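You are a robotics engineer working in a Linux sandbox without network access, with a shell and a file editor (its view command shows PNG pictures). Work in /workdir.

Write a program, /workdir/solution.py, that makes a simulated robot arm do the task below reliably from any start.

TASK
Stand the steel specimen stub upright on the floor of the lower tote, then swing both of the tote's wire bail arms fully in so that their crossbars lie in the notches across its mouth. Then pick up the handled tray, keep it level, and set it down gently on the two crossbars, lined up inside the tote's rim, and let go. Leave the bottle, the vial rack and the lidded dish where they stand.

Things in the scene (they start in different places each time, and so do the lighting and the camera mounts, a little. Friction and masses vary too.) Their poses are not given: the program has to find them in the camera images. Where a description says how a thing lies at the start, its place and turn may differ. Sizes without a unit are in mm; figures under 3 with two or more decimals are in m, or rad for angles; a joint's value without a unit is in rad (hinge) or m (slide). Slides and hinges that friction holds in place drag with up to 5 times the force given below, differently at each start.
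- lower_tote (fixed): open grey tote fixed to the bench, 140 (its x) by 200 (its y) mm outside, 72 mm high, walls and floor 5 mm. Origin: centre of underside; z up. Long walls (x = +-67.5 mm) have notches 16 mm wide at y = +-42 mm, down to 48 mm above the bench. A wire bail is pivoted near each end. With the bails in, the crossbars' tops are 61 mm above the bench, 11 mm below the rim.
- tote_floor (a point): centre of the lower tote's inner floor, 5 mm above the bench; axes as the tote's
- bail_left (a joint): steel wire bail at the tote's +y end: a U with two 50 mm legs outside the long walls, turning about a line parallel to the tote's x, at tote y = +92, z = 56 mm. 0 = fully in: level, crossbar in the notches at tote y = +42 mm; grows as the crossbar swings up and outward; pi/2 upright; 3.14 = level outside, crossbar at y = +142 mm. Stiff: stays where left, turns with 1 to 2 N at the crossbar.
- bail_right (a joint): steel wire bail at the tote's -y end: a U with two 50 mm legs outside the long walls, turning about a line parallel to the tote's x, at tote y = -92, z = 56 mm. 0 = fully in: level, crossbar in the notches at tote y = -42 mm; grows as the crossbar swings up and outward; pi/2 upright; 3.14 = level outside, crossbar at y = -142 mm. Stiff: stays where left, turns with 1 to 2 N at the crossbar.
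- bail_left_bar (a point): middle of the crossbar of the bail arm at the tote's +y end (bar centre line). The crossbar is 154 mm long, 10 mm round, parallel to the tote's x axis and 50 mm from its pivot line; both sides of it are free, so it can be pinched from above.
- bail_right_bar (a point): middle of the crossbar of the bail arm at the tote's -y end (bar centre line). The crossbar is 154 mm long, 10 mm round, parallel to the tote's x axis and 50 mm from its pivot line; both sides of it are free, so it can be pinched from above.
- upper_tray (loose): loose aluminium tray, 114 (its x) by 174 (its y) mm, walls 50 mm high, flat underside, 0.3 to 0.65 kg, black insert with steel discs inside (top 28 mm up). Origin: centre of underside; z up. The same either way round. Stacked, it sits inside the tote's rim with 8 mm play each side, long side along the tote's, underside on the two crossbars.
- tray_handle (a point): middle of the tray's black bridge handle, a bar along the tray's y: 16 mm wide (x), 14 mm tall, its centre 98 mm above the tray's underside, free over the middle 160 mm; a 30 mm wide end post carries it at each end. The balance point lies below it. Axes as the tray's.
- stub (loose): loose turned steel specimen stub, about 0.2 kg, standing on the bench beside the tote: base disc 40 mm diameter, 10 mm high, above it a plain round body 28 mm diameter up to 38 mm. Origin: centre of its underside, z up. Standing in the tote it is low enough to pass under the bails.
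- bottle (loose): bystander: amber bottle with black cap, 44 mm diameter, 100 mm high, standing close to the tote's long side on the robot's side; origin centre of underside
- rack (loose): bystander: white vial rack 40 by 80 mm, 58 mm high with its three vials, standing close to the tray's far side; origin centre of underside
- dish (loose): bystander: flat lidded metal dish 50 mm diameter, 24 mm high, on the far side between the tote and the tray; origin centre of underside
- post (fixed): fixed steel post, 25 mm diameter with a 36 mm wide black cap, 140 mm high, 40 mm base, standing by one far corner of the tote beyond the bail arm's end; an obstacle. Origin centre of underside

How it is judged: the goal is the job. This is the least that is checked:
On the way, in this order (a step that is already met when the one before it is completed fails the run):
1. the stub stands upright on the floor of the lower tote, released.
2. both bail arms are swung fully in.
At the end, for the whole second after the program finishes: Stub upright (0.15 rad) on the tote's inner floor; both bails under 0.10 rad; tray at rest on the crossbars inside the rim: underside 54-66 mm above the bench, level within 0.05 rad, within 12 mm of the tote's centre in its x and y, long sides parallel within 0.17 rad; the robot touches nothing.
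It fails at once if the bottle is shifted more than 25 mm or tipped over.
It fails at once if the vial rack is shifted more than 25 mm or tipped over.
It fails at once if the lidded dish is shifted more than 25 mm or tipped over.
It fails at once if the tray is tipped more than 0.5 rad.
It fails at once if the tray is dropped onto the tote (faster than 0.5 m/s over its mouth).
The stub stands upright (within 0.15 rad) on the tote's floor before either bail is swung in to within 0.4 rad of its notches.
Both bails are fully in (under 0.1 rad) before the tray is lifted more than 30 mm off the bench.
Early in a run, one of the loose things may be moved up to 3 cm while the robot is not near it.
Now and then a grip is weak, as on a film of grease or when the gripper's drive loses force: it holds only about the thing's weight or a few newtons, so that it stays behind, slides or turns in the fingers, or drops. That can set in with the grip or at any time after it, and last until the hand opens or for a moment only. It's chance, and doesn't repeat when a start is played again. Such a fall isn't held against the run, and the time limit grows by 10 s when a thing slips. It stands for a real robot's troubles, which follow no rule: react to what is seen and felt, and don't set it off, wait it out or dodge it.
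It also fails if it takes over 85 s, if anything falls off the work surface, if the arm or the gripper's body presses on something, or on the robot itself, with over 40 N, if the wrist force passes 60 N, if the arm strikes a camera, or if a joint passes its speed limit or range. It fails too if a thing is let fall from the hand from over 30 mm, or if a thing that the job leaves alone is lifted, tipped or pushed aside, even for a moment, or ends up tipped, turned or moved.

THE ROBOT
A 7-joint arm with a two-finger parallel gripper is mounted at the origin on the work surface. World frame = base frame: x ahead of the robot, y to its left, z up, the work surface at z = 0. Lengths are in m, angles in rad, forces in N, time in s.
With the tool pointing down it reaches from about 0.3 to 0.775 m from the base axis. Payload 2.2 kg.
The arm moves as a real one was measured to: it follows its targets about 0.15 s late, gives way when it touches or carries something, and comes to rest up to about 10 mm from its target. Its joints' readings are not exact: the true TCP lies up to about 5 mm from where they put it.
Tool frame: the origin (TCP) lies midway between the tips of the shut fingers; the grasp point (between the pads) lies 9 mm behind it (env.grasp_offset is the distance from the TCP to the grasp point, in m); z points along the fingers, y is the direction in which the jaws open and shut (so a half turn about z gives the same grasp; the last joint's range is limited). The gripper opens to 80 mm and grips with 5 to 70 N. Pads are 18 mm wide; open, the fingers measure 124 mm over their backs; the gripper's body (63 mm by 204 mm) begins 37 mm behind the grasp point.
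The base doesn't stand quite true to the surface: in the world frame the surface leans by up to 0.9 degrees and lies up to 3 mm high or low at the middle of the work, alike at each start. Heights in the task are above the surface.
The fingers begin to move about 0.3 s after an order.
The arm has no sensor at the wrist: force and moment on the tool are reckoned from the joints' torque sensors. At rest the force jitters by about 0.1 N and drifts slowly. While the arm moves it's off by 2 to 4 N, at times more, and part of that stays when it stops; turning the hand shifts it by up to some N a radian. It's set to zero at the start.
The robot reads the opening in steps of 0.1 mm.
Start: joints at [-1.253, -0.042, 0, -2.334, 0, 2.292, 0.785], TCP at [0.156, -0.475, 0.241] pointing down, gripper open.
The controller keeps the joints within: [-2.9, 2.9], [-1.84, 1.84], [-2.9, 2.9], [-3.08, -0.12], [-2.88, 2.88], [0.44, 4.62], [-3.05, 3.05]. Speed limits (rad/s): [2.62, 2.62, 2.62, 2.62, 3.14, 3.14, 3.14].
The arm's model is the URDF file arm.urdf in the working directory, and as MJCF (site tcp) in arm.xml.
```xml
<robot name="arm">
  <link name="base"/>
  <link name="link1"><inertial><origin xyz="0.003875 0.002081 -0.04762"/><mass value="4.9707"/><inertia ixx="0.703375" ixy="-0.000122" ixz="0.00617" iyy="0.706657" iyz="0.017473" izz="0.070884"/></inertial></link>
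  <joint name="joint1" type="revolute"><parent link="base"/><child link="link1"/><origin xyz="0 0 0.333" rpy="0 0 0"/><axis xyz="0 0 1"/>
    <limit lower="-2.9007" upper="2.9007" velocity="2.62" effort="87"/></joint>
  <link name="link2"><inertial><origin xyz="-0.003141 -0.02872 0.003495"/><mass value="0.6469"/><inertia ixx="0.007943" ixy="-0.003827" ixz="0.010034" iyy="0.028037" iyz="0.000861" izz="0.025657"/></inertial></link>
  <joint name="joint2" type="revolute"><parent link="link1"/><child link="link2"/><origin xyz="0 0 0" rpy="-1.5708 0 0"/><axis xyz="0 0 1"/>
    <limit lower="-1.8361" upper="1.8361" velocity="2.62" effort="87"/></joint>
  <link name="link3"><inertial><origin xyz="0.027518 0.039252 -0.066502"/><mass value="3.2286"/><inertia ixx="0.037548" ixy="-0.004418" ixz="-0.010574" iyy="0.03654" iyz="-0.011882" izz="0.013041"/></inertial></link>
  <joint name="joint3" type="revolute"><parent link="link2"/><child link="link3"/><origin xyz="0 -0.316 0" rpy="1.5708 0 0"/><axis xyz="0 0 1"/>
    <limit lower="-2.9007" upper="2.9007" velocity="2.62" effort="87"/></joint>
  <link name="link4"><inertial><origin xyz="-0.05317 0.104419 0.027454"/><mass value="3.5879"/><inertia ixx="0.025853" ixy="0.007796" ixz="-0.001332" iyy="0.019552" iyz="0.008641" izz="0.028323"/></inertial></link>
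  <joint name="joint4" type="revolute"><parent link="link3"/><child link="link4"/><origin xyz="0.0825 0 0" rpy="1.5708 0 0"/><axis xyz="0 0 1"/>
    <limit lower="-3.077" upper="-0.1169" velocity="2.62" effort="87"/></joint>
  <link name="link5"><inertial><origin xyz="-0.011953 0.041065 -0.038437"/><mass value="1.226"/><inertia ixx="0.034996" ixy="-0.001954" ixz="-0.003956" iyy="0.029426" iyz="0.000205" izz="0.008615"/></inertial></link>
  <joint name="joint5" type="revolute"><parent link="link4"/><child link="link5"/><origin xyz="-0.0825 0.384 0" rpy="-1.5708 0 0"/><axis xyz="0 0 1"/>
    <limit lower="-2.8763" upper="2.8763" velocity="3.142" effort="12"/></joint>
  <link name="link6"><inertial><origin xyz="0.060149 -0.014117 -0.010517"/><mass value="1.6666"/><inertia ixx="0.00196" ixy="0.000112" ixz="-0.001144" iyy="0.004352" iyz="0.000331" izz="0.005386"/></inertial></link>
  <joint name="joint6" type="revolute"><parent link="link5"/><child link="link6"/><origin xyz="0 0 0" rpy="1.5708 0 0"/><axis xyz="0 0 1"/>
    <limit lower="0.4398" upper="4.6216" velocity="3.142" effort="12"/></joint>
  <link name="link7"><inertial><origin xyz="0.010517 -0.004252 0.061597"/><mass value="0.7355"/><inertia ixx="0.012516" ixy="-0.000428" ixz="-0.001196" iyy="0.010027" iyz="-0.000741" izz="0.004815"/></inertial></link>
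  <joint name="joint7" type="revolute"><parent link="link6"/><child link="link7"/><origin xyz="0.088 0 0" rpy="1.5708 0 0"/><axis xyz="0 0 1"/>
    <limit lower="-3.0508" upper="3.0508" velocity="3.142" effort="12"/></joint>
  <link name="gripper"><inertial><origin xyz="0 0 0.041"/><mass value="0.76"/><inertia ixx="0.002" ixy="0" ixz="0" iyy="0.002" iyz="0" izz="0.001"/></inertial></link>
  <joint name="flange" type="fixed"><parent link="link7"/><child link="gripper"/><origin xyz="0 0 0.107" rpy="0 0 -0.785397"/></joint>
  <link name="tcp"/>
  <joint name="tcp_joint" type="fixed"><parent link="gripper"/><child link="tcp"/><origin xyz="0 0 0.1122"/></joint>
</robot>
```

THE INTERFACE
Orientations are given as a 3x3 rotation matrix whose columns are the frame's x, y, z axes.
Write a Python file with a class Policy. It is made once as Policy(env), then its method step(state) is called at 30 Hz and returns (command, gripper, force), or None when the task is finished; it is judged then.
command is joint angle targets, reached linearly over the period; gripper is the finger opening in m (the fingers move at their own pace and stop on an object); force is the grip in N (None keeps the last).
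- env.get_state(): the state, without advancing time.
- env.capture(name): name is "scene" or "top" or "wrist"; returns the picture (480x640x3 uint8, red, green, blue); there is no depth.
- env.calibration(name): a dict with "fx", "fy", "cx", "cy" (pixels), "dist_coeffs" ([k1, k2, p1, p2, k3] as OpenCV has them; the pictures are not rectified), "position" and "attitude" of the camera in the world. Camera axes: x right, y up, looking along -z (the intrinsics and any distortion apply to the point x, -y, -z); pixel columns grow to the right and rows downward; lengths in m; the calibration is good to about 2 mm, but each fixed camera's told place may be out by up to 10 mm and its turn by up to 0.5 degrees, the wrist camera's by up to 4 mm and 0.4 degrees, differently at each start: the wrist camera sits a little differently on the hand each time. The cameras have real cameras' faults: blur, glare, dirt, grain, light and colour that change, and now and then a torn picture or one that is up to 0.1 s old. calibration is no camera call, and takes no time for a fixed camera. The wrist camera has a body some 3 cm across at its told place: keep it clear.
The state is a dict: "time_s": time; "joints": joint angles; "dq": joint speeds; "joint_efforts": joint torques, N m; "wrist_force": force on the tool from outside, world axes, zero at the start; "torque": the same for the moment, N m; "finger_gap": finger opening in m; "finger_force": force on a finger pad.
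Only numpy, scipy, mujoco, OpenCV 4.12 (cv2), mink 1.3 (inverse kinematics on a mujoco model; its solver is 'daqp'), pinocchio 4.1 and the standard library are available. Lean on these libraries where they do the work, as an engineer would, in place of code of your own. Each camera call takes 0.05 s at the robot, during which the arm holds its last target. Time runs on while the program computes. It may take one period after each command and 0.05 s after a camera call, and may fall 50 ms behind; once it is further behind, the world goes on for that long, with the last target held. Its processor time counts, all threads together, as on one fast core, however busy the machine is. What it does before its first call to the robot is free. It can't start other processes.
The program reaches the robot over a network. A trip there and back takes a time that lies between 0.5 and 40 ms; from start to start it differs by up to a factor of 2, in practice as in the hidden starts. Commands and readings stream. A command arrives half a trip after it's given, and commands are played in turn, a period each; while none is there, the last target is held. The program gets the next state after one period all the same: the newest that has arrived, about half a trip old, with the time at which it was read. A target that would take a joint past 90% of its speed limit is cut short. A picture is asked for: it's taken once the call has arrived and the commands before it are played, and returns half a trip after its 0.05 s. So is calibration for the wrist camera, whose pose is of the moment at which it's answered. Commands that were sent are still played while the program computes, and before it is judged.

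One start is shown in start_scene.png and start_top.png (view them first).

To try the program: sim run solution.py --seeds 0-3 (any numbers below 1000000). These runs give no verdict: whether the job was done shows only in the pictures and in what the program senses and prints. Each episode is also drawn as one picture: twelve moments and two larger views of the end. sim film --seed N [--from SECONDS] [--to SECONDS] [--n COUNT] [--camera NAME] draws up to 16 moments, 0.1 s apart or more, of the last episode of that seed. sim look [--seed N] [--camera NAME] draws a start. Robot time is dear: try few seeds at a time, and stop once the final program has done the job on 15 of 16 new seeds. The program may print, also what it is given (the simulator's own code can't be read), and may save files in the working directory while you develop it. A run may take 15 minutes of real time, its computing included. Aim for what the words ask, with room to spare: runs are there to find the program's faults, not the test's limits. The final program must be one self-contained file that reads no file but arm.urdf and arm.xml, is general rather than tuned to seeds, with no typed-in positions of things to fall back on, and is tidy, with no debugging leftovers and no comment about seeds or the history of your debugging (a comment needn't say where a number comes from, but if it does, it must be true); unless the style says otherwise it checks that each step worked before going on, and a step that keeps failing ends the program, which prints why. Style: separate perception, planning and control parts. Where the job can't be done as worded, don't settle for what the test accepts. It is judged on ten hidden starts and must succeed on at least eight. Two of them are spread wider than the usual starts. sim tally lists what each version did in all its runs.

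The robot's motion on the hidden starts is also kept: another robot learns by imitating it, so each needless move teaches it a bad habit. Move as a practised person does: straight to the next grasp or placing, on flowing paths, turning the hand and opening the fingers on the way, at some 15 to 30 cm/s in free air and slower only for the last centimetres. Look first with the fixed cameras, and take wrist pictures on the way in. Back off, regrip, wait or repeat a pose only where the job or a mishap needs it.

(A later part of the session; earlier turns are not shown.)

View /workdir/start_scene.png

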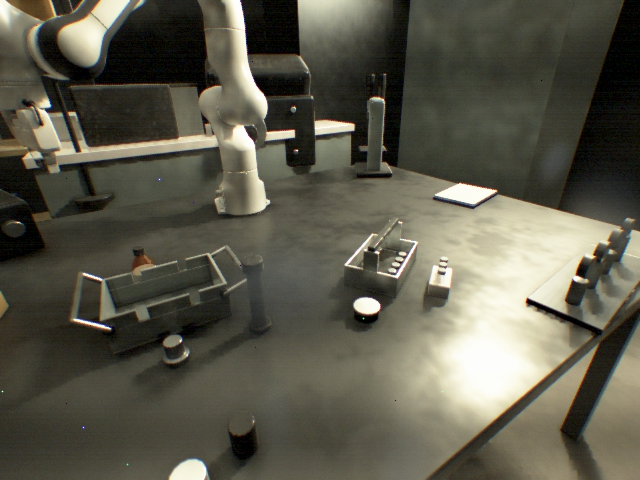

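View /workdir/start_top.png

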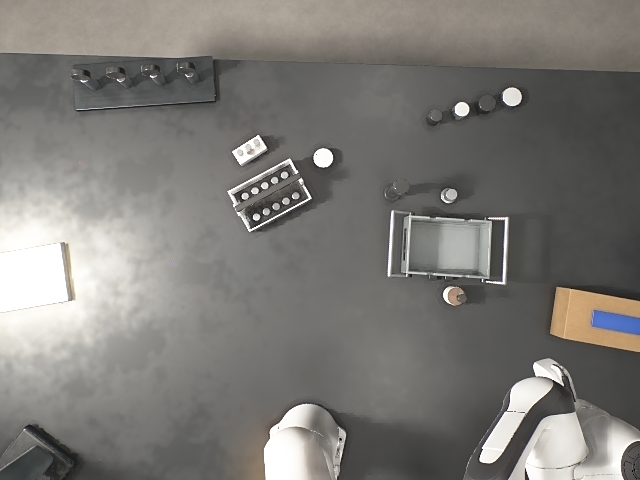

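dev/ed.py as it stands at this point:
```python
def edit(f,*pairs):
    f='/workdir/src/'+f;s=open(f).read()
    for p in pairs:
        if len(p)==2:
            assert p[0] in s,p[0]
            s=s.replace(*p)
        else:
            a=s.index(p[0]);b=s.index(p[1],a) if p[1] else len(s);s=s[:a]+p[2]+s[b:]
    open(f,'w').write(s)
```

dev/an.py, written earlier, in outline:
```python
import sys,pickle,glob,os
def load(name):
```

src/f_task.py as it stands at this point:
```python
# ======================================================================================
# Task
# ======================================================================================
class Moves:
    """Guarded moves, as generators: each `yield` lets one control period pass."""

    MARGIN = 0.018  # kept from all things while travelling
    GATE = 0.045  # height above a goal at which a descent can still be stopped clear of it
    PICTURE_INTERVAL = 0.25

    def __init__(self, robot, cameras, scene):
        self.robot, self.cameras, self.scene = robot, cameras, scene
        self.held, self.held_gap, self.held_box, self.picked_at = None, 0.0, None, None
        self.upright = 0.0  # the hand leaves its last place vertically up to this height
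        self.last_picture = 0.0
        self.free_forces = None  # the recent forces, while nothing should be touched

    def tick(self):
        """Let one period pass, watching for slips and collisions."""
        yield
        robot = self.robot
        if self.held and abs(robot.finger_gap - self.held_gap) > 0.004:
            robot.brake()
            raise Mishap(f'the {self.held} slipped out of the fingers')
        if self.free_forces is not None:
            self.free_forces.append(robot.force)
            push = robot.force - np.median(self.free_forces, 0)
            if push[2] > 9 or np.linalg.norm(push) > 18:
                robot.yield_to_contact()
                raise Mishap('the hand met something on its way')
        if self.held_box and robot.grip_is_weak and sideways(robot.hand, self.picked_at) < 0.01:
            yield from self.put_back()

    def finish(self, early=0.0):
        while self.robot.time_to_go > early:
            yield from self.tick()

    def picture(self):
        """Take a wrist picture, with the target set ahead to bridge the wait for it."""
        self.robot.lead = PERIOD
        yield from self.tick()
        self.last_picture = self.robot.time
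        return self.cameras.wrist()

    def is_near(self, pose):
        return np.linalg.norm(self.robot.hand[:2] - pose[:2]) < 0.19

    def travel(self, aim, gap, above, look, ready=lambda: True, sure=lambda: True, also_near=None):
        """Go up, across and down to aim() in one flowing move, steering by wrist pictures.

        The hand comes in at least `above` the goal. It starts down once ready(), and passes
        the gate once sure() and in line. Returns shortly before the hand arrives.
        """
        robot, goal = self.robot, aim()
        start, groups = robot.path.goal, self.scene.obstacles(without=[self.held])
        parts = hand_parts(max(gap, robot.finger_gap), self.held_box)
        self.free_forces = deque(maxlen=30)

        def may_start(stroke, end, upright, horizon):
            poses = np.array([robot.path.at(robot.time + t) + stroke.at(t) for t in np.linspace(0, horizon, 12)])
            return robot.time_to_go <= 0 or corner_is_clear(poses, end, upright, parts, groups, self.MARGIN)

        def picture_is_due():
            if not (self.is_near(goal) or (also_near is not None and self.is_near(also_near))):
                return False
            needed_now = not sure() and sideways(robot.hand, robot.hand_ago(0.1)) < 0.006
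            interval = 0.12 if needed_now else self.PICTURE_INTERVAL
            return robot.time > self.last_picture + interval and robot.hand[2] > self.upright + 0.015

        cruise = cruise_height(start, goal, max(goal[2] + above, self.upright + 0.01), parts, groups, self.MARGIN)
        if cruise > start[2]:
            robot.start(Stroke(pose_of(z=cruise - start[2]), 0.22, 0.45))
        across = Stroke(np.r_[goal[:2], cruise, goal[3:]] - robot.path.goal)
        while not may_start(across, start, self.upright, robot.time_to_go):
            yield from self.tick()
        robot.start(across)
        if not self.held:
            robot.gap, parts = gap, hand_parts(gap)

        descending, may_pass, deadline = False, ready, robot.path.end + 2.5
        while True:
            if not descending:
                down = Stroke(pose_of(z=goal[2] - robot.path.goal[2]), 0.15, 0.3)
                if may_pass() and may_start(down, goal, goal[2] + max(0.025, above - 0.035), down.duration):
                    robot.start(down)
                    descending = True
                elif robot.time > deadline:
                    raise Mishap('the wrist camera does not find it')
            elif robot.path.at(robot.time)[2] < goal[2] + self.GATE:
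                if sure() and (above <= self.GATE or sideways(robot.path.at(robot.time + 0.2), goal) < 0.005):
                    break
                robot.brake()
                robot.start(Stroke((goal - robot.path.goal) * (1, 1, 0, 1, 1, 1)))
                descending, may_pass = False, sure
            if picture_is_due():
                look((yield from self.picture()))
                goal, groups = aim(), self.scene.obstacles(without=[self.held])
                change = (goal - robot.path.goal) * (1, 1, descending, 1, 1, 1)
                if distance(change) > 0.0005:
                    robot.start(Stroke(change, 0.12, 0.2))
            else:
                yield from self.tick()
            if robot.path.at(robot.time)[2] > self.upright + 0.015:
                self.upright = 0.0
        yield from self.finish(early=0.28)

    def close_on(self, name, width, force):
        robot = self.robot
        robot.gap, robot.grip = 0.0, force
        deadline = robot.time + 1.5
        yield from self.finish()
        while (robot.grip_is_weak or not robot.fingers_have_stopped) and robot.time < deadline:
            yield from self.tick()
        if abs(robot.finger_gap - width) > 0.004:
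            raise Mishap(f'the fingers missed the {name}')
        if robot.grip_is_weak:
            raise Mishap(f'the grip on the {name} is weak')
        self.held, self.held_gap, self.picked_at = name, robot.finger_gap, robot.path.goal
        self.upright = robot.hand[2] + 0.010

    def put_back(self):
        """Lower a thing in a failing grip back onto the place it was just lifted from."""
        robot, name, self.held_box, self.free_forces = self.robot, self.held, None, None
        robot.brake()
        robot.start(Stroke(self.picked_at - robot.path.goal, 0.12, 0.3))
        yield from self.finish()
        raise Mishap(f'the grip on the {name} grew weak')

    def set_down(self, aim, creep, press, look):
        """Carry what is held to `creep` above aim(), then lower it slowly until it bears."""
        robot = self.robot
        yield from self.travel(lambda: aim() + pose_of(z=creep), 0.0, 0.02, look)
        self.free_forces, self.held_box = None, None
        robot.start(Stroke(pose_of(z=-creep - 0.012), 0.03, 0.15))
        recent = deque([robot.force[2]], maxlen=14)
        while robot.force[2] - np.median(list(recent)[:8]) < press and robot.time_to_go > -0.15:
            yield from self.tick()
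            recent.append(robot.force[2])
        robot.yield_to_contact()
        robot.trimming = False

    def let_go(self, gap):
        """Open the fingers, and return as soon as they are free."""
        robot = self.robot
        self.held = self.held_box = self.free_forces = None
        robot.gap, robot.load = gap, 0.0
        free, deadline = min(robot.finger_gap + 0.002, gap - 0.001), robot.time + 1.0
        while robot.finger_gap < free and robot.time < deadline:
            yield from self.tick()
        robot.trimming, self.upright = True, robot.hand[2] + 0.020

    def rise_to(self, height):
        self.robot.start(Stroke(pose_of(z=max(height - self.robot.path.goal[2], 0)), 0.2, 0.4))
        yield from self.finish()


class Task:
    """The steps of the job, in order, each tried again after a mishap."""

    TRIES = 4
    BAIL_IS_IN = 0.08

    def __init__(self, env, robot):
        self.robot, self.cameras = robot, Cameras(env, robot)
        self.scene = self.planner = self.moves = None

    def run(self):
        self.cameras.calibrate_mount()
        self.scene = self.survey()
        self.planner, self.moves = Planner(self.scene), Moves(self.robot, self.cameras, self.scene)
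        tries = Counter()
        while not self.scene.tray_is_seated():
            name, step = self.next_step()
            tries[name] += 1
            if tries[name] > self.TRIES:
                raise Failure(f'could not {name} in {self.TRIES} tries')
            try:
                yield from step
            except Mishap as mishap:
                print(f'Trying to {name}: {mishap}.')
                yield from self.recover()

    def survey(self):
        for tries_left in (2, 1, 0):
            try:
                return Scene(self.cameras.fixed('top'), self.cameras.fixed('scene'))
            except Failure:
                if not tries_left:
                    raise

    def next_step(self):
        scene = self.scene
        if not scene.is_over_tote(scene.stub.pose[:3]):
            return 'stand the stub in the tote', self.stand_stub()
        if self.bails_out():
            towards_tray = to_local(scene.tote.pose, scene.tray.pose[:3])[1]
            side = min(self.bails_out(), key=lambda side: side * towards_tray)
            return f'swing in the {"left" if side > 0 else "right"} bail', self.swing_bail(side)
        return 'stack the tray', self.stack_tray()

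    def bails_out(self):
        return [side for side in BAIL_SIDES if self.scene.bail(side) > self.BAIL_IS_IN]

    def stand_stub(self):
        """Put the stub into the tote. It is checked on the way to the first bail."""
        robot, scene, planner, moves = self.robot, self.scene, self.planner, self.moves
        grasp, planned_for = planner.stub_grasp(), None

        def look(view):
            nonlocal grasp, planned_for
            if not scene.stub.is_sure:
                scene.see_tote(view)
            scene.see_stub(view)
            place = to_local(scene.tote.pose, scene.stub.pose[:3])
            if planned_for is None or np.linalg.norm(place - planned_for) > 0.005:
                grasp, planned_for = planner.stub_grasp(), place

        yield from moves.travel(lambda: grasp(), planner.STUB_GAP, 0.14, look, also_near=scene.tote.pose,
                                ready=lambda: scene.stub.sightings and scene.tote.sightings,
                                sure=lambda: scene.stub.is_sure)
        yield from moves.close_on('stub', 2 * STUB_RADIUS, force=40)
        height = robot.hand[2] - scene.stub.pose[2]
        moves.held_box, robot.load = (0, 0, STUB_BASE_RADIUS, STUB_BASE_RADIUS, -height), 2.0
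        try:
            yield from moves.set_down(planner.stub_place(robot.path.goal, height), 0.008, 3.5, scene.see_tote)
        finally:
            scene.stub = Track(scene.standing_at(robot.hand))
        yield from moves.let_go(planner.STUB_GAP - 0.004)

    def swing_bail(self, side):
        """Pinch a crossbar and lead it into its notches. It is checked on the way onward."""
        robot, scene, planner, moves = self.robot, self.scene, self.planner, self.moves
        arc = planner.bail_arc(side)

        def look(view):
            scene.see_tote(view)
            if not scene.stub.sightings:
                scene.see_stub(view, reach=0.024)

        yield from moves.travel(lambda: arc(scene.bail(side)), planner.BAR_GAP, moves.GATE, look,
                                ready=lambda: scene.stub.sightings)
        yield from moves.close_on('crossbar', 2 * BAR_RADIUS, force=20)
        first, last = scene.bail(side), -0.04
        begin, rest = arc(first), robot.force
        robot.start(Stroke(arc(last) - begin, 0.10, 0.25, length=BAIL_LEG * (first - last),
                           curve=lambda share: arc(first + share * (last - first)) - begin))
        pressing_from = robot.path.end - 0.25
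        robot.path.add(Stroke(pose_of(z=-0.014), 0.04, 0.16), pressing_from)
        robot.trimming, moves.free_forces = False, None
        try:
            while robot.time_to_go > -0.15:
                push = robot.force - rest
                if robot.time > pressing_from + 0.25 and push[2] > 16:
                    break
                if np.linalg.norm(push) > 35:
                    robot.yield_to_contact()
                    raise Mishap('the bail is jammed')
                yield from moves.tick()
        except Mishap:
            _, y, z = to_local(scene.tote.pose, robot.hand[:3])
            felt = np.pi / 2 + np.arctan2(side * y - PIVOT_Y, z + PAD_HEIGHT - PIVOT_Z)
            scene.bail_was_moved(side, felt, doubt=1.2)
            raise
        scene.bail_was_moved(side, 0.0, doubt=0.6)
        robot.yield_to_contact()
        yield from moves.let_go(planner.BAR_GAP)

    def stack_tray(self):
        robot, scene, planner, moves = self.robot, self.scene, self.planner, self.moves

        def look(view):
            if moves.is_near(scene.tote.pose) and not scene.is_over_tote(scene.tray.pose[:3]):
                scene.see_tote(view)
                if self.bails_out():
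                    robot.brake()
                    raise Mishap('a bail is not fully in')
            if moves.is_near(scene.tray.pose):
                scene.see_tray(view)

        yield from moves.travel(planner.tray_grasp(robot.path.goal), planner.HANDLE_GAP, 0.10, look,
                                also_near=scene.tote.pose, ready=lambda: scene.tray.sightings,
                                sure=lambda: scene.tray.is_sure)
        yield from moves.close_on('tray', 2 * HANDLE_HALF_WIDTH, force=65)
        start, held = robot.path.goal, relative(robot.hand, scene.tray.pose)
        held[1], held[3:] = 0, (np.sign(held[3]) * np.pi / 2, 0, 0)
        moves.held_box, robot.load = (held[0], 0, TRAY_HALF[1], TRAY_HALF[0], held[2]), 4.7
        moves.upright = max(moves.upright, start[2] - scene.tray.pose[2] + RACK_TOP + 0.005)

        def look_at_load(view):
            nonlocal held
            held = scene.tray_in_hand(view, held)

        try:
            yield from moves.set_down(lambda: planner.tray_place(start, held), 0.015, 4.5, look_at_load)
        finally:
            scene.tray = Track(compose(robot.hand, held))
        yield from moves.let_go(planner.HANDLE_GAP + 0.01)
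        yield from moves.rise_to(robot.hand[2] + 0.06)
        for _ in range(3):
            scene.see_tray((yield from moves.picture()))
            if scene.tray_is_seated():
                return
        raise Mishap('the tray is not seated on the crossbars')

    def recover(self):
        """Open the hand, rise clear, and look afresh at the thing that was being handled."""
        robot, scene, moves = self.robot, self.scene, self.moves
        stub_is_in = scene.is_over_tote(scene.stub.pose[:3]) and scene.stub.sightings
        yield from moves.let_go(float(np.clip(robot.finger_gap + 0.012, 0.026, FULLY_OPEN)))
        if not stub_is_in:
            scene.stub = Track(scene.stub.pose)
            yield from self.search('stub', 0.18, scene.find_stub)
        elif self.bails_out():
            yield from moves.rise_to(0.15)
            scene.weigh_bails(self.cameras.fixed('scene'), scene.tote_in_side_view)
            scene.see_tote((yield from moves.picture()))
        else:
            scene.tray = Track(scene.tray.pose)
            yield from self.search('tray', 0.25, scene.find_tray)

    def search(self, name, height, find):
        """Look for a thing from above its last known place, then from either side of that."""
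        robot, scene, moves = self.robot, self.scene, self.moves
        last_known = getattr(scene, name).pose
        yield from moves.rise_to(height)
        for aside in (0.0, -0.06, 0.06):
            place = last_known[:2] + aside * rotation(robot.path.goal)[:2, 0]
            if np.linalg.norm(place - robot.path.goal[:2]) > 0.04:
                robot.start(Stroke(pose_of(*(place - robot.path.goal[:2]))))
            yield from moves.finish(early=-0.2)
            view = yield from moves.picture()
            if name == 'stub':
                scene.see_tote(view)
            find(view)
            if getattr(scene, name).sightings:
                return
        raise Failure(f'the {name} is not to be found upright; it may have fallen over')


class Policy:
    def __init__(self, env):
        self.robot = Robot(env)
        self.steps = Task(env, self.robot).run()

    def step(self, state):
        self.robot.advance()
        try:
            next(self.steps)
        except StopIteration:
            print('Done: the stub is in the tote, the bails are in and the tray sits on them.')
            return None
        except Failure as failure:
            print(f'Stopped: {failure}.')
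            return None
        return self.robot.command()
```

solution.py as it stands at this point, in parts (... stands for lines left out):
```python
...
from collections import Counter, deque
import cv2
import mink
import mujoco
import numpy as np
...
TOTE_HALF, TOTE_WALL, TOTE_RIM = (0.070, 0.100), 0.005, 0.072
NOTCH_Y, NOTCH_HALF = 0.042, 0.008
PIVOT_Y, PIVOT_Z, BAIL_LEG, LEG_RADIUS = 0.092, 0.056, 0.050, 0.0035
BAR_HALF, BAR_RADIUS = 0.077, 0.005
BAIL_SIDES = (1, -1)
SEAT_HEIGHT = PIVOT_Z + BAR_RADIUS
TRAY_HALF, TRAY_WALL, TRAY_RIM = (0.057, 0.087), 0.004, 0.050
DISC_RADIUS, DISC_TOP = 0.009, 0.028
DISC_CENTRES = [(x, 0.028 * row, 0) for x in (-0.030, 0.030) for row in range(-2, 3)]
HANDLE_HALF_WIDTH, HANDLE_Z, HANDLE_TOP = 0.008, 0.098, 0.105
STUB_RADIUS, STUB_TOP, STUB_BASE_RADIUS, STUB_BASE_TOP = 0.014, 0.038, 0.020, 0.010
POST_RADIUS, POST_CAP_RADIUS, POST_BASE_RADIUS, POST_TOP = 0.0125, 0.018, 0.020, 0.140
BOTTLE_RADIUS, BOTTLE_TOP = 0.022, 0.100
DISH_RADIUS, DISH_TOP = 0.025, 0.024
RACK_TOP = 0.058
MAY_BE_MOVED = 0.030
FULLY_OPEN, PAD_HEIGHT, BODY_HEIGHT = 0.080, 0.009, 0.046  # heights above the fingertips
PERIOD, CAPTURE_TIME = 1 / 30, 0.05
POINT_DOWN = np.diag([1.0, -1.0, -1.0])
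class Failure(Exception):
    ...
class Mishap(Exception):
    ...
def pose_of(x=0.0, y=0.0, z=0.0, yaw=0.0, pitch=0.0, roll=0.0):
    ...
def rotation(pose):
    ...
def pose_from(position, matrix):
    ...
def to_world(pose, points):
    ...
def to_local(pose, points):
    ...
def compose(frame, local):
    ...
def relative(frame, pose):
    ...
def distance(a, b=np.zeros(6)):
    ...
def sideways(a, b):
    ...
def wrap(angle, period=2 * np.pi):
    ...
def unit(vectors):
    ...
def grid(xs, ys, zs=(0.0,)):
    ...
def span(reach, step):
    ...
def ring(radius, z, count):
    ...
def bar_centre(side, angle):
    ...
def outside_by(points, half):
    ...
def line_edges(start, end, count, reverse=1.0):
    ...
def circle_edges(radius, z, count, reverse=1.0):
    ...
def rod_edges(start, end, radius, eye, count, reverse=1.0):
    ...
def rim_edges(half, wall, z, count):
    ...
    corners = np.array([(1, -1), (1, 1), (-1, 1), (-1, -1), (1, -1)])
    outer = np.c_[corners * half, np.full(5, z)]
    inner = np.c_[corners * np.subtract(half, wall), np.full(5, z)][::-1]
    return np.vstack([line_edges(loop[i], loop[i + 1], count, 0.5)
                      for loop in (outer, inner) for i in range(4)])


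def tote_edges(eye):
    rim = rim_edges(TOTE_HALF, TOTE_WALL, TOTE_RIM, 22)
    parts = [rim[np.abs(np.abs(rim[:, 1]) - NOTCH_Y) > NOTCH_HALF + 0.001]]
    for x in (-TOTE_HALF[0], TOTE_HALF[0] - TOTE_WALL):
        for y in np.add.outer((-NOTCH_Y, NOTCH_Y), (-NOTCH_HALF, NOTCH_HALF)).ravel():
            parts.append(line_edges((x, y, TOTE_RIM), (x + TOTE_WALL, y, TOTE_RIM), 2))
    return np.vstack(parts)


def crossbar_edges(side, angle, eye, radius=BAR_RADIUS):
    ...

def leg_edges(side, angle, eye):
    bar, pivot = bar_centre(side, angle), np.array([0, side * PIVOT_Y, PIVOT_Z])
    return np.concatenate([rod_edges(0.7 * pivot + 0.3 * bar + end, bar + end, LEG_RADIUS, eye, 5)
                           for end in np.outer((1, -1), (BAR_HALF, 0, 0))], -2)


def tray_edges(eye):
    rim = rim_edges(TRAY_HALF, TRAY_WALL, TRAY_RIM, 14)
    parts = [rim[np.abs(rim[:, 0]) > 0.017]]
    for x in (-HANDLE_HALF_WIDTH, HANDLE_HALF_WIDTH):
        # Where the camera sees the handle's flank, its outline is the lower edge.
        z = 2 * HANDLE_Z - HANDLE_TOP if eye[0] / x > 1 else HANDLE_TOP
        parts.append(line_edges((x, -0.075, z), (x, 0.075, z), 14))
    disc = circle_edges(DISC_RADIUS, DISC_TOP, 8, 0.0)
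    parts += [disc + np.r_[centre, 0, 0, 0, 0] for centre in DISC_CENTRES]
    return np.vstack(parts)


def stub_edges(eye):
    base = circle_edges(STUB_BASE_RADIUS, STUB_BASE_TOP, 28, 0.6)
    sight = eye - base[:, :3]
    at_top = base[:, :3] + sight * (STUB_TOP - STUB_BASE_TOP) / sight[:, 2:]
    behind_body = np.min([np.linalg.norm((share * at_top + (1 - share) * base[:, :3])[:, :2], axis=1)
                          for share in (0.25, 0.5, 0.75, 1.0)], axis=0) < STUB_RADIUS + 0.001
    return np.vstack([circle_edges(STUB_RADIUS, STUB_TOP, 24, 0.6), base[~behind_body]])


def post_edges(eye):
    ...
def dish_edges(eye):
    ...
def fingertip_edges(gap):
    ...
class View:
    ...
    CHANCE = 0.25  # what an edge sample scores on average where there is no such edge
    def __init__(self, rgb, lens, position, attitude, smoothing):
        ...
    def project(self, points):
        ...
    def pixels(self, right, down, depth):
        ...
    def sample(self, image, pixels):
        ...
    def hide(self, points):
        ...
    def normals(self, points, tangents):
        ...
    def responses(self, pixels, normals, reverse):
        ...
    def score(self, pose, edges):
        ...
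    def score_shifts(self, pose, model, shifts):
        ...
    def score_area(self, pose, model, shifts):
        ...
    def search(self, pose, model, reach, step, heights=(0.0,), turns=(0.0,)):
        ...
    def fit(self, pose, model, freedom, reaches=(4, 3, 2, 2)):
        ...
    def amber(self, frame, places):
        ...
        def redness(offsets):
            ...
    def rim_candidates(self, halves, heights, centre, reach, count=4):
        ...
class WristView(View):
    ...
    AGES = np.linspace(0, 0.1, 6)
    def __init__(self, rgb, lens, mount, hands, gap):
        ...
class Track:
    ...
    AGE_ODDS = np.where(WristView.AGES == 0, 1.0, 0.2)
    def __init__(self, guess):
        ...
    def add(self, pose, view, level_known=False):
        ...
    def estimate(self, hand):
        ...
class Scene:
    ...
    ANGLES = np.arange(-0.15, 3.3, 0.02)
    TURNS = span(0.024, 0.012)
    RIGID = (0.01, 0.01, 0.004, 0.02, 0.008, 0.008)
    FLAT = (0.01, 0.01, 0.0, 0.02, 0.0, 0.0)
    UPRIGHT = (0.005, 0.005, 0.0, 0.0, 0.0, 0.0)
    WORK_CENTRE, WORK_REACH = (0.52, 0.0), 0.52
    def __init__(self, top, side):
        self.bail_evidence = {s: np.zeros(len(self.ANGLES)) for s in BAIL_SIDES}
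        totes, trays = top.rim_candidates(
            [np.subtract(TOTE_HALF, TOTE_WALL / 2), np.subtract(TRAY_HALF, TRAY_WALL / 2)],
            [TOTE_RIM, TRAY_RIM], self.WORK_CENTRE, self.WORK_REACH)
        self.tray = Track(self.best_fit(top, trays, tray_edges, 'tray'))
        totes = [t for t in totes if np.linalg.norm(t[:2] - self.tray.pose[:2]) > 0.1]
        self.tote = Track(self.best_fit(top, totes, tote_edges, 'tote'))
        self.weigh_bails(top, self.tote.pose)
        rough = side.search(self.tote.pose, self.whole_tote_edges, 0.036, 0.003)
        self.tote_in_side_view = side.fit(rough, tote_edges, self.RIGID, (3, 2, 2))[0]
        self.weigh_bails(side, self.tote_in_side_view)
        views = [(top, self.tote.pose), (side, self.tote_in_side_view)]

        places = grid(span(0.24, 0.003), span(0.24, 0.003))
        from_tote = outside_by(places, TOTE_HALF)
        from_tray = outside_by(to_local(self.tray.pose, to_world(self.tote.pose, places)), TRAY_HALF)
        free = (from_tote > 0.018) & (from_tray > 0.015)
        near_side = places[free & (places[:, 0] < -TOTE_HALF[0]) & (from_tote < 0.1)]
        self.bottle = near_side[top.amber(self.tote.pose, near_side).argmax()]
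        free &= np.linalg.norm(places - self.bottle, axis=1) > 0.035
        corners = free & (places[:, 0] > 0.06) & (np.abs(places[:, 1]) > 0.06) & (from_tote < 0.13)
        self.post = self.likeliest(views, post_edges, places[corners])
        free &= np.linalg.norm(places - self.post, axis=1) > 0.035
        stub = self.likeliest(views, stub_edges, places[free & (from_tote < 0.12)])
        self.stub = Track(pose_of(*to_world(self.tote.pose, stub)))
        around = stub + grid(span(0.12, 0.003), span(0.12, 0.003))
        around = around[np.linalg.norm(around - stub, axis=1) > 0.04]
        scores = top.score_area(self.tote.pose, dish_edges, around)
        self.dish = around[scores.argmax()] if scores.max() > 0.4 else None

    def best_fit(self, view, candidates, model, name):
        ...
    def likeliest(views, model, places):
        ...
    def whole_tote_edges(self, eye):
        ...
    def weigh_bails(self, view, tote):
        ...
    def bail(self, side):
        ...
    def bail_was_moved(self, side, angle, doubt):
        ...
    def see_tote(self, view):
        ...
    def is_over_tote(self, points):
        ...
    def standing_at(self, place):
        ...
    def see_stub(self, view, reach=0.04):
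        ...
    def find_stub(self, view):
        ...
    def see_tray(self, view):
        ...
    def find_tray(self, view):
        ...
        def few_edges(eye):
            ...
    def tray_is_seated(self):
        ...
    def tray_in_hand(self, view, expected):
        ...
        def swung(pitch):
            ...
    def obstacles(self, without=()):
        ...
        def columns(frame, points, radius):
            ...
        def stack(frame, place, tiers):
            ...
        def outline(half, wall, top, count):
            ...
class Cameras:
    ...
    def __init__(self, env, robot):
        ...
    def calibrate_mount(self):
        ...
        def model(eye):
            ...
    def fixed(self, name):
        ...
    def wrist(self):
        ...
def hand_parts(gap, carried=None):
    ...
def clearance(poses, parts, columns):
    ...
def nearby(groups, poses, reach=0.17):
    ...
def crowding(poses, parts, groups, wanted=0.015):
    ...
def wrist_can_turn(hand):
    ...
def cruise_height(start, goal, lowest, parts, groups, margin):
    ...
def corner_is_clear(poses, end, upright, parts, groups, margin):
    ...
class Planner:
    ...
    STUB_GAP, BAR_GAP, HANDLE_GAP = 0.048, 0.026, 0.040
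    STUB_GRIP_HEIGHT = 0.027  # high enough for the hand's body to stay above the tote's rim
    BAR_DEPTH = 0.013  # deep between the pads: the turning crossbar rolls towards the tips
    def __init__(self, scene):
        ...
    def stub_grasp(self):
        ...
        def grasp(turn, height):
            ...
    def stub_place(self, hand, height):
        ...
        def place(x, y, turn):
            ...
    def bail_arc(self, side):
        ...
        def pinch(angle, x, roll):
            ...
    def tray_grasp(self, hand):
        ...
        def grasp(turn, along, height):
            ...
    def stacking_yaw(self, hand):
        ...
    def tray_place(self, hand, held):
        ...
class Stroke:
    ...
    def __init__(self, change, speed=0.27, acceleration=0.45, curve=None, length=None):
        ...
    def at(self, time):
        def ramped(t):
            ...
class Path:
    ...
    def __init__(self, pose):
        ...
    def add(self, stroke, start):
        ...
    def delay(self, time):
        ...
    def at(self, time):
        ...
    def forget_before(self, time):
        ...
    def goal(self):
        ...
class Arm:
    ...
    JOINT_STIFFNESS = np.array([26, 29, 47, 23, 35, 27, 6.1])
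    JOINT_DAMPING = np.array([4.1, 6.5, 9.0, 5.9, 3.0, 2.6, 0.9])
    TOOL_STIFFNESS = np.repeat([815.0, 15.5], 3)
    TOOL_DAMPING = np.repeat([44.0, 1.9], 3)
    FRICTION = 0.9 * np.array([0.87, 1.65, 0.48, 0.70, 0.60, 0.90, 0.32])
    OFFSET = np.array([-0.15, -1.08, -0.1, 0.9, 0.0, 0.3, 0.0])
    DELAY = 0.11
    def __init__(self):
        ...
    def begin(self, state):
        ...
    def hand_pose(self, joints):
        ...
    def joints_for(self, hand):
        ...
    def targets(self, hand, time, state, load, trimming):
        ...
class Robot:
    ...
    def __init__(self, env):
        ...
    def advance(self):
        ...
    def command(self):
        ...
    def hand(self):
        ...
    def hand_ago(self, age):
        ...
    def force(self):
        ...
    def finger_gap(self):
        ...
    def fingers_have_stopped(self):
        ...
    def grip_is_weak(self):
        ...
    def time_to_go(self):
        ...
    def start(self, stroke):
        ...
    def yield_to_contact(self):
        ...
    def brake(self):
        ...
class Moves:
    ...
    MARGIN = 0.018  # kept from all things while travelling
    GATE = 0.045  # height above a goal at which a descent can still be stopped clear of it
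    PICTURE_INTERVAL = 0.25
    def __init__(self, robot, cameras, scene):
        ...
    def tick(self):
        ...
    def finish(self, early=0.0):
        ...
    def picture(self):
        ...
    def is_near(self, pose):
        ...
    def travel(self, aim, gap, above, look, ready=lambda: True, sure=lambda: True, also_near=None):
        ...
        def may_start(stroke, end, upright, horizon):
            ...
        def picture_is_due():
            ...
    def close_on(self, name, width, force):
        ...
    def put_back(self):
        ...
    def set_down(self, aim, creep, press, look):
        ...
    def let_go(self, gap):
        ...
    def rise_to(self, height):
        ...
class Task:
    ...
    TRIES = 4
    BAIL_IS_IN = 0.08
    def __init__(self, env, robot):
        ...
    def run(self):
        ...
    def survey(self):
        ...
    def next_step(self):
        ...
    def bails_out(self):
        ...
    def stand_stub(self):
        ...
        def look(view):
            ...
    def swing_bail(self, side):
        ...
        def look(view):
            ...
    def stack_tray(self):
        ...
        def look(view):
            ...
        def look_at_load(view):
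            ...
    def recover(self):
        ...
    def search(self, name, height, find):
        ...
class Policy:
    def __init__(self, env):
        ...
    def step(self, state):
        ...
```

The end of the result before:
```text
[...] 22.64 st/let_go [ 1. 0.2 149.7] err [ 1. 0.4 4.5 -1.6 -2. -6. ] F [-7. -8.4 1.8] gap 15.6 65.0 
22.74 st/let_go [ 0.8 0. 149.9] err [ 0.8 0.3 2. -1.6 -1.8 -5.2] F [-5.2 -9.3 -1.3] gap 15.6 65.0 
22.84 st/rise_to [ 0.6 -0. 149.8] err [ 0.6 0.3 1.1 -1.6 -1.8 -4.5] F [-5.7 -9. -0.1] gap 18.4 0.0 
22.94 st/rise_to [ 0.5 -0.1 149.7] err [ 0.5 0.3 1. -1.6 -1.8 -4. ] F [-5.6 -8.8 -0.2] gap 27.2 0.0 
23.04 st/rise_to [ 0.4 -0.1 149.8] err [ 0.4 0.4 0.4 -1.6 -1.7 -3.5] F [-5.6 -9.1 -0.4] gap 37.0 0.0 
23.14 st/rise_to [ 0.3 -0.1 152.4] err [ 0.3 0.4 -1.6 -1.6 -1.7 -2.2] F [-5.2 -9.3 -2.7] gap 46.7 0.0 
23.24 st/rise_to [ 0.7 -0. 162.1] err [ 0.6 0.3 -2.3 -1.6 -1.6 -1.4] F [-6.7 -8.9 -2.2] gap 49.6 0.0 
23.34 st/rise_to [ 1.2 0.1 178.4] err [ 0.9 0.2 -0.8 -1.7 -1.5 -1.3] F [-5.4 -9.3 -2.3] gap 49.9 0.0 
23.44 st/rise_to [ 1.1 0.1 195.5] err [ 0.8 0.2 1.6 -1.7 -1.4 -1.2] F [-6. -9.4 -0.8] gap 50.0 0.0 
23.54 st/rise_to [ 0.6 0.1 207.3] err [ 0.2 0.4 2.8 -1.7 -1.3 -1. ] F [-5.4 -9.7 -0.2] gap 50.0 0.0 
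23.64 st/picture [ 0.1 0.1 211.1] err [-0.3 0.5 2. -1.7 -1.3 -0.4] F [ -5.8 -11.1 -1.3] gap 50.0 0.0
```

```bash
cd /workdir; python - <<'E'
import sys;sys.path.insert(0,'dev')
from ed import edit
edit('f_task.py',
('''        pressing_from = robot.path.end - 0.25
''','''        except Mishap:''','''        arc_ends, drag = robot.path.end, 0.0
        robot.path.add(Stroke(pose_of(z=-0.016), 0.025, 0.12), arc_ends - 0.2)
        robot.trimming, moves.free_forces = False, None
        try:
            while robot.time_to_go > -0.15:
                push = robot.force - rest
                if robot.time < arc_ends - 0.1:
                    drag = push[2]
                elif push[2] > drag + 6:
                    break
                if np.linalg.norm(push) > 35:
                    robot.yield_to_contact()
                    raise Mishap('the bail is jammed')
                yield from moves.tick()
'''),
('''        deadline = robot.time + 1.5
''','''        deadline, closing = robot.time + 1.5, robot.finger_gap - 0.003
'''),
("while (robot.grip_is_weak or not robot.fingers_have_stopped) and","while not (robot.finger_gap < closing and robot.fingers_have_stopped) and"))
E
cat >> dev/trace.py <<'E'
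_br=Robot.brake
def _br2(self):
    print('brake'); _br(self)
Robot.brake=_br2
E
cat > dev/summ.py <<'E'
import sys;sys.path.insert(0,'dev')
from an import *
arm=Arm()
for name in sys.argv[1:]:
    L=load(name);S=L['steps'];t=np.array([s['st']['time_s'] for s in S]);H=np.array([arm.hand_pose(s['st']['joints']) for s in S]);F=np.array([s['st']['wrist_force'] for s in S])
    v=np.linalg.norm(np.gradient(H[:,:3],t,axis=0),axis=1);W=[s['where'] for s in S]
    idle=sum(1 for i in range(len(S)) if 'travel' in W[i] and v[i]<.02 and all('travel' in w for w in W[max(i-14,0):i+6]))/30
    print(name,'T %.1f vmax %.2f idle %.2f cpu %.0f'%(t[-1],v.max(),idle,1e3*max(s['cpu'] for s in S[1:])),'bails0 %.2f %.2f'%S[1]['bails'],end=' ')
    for i in range(1,len(S)):
        if 'close_on' in W[i-1] and 'close_on' not in W[i] and 'swing_bail' in W[i]: print('@(%.2f %.2f)'%S[i]['bails'],end='')
    print('\n  ',end='')
    for i in range(1,len(S)):
        if 'let_go' in W[i] and 'let_go' not in W[i-1]:
            j=min(i+5,len(S)-1);r=relative(S[i]['tote'],H[j]);print(W[i][1][:6],(r[:3]*1e3).round(1).tolist(),'yaw %.2f Fz %.0f'%(r[3],F[i:j+3,2].max()),end=' | ')
    print('\n   q:',{n:'%.2f/%.2f'%(np.median(x),max(x)) for n in('model','tote_edges','stub_edges','tray_edges') for x in [[f[4] for f in L['fits'] if f[1]==n and f[3]>.4 and (n=='model' or f[0]>1.5)] or [0]]},'pics',len(L['views']))
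    push=[np.linalg.norm(F[i-2:i+1].mean(0)-np.median(F[max(i-25,0):i],0)) for i in range(30,len(S)) if all('travel' in w for w in W[i-25:i+1])]
    g=[s['st']['finger_force']/s['cmd'][2] for s in S if s['cmd'] and ('set_down' in s['where'] or s['where'][1:3]==['swing_bail','tick'])]
    print('   travel push max %.1f, grip min %.2f'%(max(push),min(g or [1])))
E
cat > dev/go.sh <<'E'
cd /workdir; sh dev/build.sh; for s in "$@"; do sim run ${P:-traced.py} --seeds $s; done > /tmp/out.txt; grep -v -e printed: -e ' run$' /tmp/out.txt | sed 's/(forces smoothed.*limit)//'; python dev/summ.py $(grep -o 'log [-0-9_]*' /tmp/out.txt | cut -c5-)
E
sh dev/go.sh 1-3 5 8
```

```text
seed 1: ran (24.32 s, 0.46 s of it while the program computed)
  peaks : {'wrist_N': 19.18, 'joint_speed': 0.62}
    22.9 Done: the stub is in the tote, the bails are in and the tray sits on them.
    log 491_107 tray [2.8, -0.5, 61.2, -3141.1, 2.6, -4.0] bails 0.01 0.03
seed 2: ran (24.92 s, 0.41 s of it while the program computed)
  peaks : {'wrist_N': 18.39, 'joint_speed': 0.57}
    23.6 Done: the stub is in the tote, the bails are in and the tray sits on them.
    log 557_-123 tray [1.5, -0.6, 60.8, 2.1, 2.0, 1.9] bails -0.03 -0.01
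seed 3: ran (26.05 s, 0.46 s of it while the program computed)
  peaks : {'wrist_N': 18.21, 'joint_speed': 0.35}
    24.8 Done: the stub is in the tote, the bails are in and the tray sits on them.
    log 527_146 tray [1.3, -1.2, 60.8, 0.1, 5.2, -1.5] bails 0.01 -0.01
seed 1 drawn, picture: /workdir/pics/film_35_1.png
seed 2 drawn, picture: /workdir/pics/film_35_2.png
seed 3 drawn, picture: /workdir/pics/film_35_3.png
seed 5: ran (25.3 s, 0.38 s of it while the program computed)
  peaks : {'wrist_N': 17.65, 'joint_speed': 0.35}
    24.0 Done: the stub is in the tote, the bails are in and the tray sits on them.
    log 494_181 tray [2.2, 0.4, 61.2, -1.8, 4.3, -0.4] bails 0.01 0.03
seed 5 drawn, picture: /workdir/pics/film_36_5.png
seed 8: ran (24.34 s, 0.38 s of it while the program computed)
  peaks : {'wrist_N': 19.15, 'joint_speed': 0.41}
    23.0 Done: the stub is in the tote, the bails are in and the tray sits on them.
    log 477_-172 tray [-0.5, -0.5, 60.9, -2.9, 0.9, 3.9] bails 0.01 0.03
seed 8 drawn, picture: /workdir/pics/film_37_8.png
491_107 T 22.9 vmax 0.33 idle 0.27 cpu 48 bails0 2.21 2.09 @(2.23 2.09)@(0.03 2.09)
  stand_ [26.0, -0.4, 32.7] yaw 0.00 Fz 11 | swing_ [-11.8, 43.3, 42.3] yaw -0.00 Fz 23 | swing_ [-8.9, -41.3, 40.8] yaw 0.00 Fz 22 | stack_ [2.7, -1.4, 149.9] yaw -1.57 Fz 6 | 
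   q: {'model': '0.86/0.86', 'tote_edges': '0.80/0.92', 'stub_edges': '0.95/1.00', 'tray_edges': '0.87/0.96'} pics 27
   travel push max 4.4, grip min 1.00
557_-123 T 23.6 vmax 0.33 idle 0.23 cpu 41 bails0 2.67 2.03 @(2.73 2.03)@(2.73 -0.01)
  stand_ [26.1, 9.9, 30.8] yaw 0.00 Fz 8 | swing_ [3.9, -40.5, 40.3] yaw 0.00 Fz 18 | swing_ [-13.0, 43.1, 41.8] yaw -0.00 Fz 24 | stack_ [1.5, -0.3, 146.4] yaw -1.57 Fz 8 | 
   q: {'model': '0.88/0.88', 'tote_edges': '0.92/0.98', 'stub_edges': '0.93/1.00', 'tray_edges': '0.90/0.95'} pics 27
   travel push max 2.8, grip min 1.00
527_146 T 24.7 vmax 0.36 idle 0.23 cpu 58 bails0 2.69 1.97 @(2.83 1.89)@(0.03 1.89)
  stand_ [26.2, 19.1, 30.8] yaw -0.00 Fz 19 | swing_ [-13.2, 43.4, 43.3] yaw -0.00 Fz 14 | swing_ [3.5, -41.5, 42.1] yaw 0.00 Fz 23 | stack_ [1.9, -0.1, 149.4] yaw 1.57 Fz 7 | 
   q: {'model': '0.92/0.92', 'tote_edges': '0.82/0.95', 'stub_edges': '0.91/1.00', 'tray_edges': '0.90/0.98'} pics 27
   travel push max 3.4, grip min 1.00
494_181 T 23.9 vmax 0.35 idle 0.23 cpu 43 bails0 2.93 2.91 @(2.97 2.95)@(0.03 2.95)
  stand_ [25.4, -9.3, 31.1] yaw 0.00 Fz 36 | swing_ [-13.2, 43.1, 43.2] yaw -0.00 Fz 17 | swing_ [-20.2, -40.6, 43.9] yaw 0.00 Fz 20 | stack_ [2.3, 2.0, 150.2] yaw 1.57 Fz 12 | 
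   q: {'model': '0.85/0.85', 'tote_edges': '0.88/1.00', 'stub_edges': '0.89/0.95', 'tray_edges': '0.94/0.96'} pics 25
   travel push max 3.5, grip min 1.00
477_-172 T 23.0 vmax 0.36 idle 0.23 cpu 40 bails0 2.33 2.61 @(2.35 2.63)@(2.33 0.05)
  stand_ [25.8, -0.2, 31.9] yaw 0.00 Fz 11 | swing_ [-8.1, -40.5, 42.0] yaw 0.01 Fz 17 | swing_ [-12.4, 43.9, 45.1] yaw -0.00 Fz 18 | stack_ [-0.0, -0.6, 150.3] yaw 1.57 Fz 10 | 
   q: {'model': '0.89/0.89', 'tote_edges': '0.83/0.96', 'stub_edges': '0.95/0.98', 'tray_edges': '0.90/0.97'} pics 25
   travel push max 3.4, grip min 1.00
```

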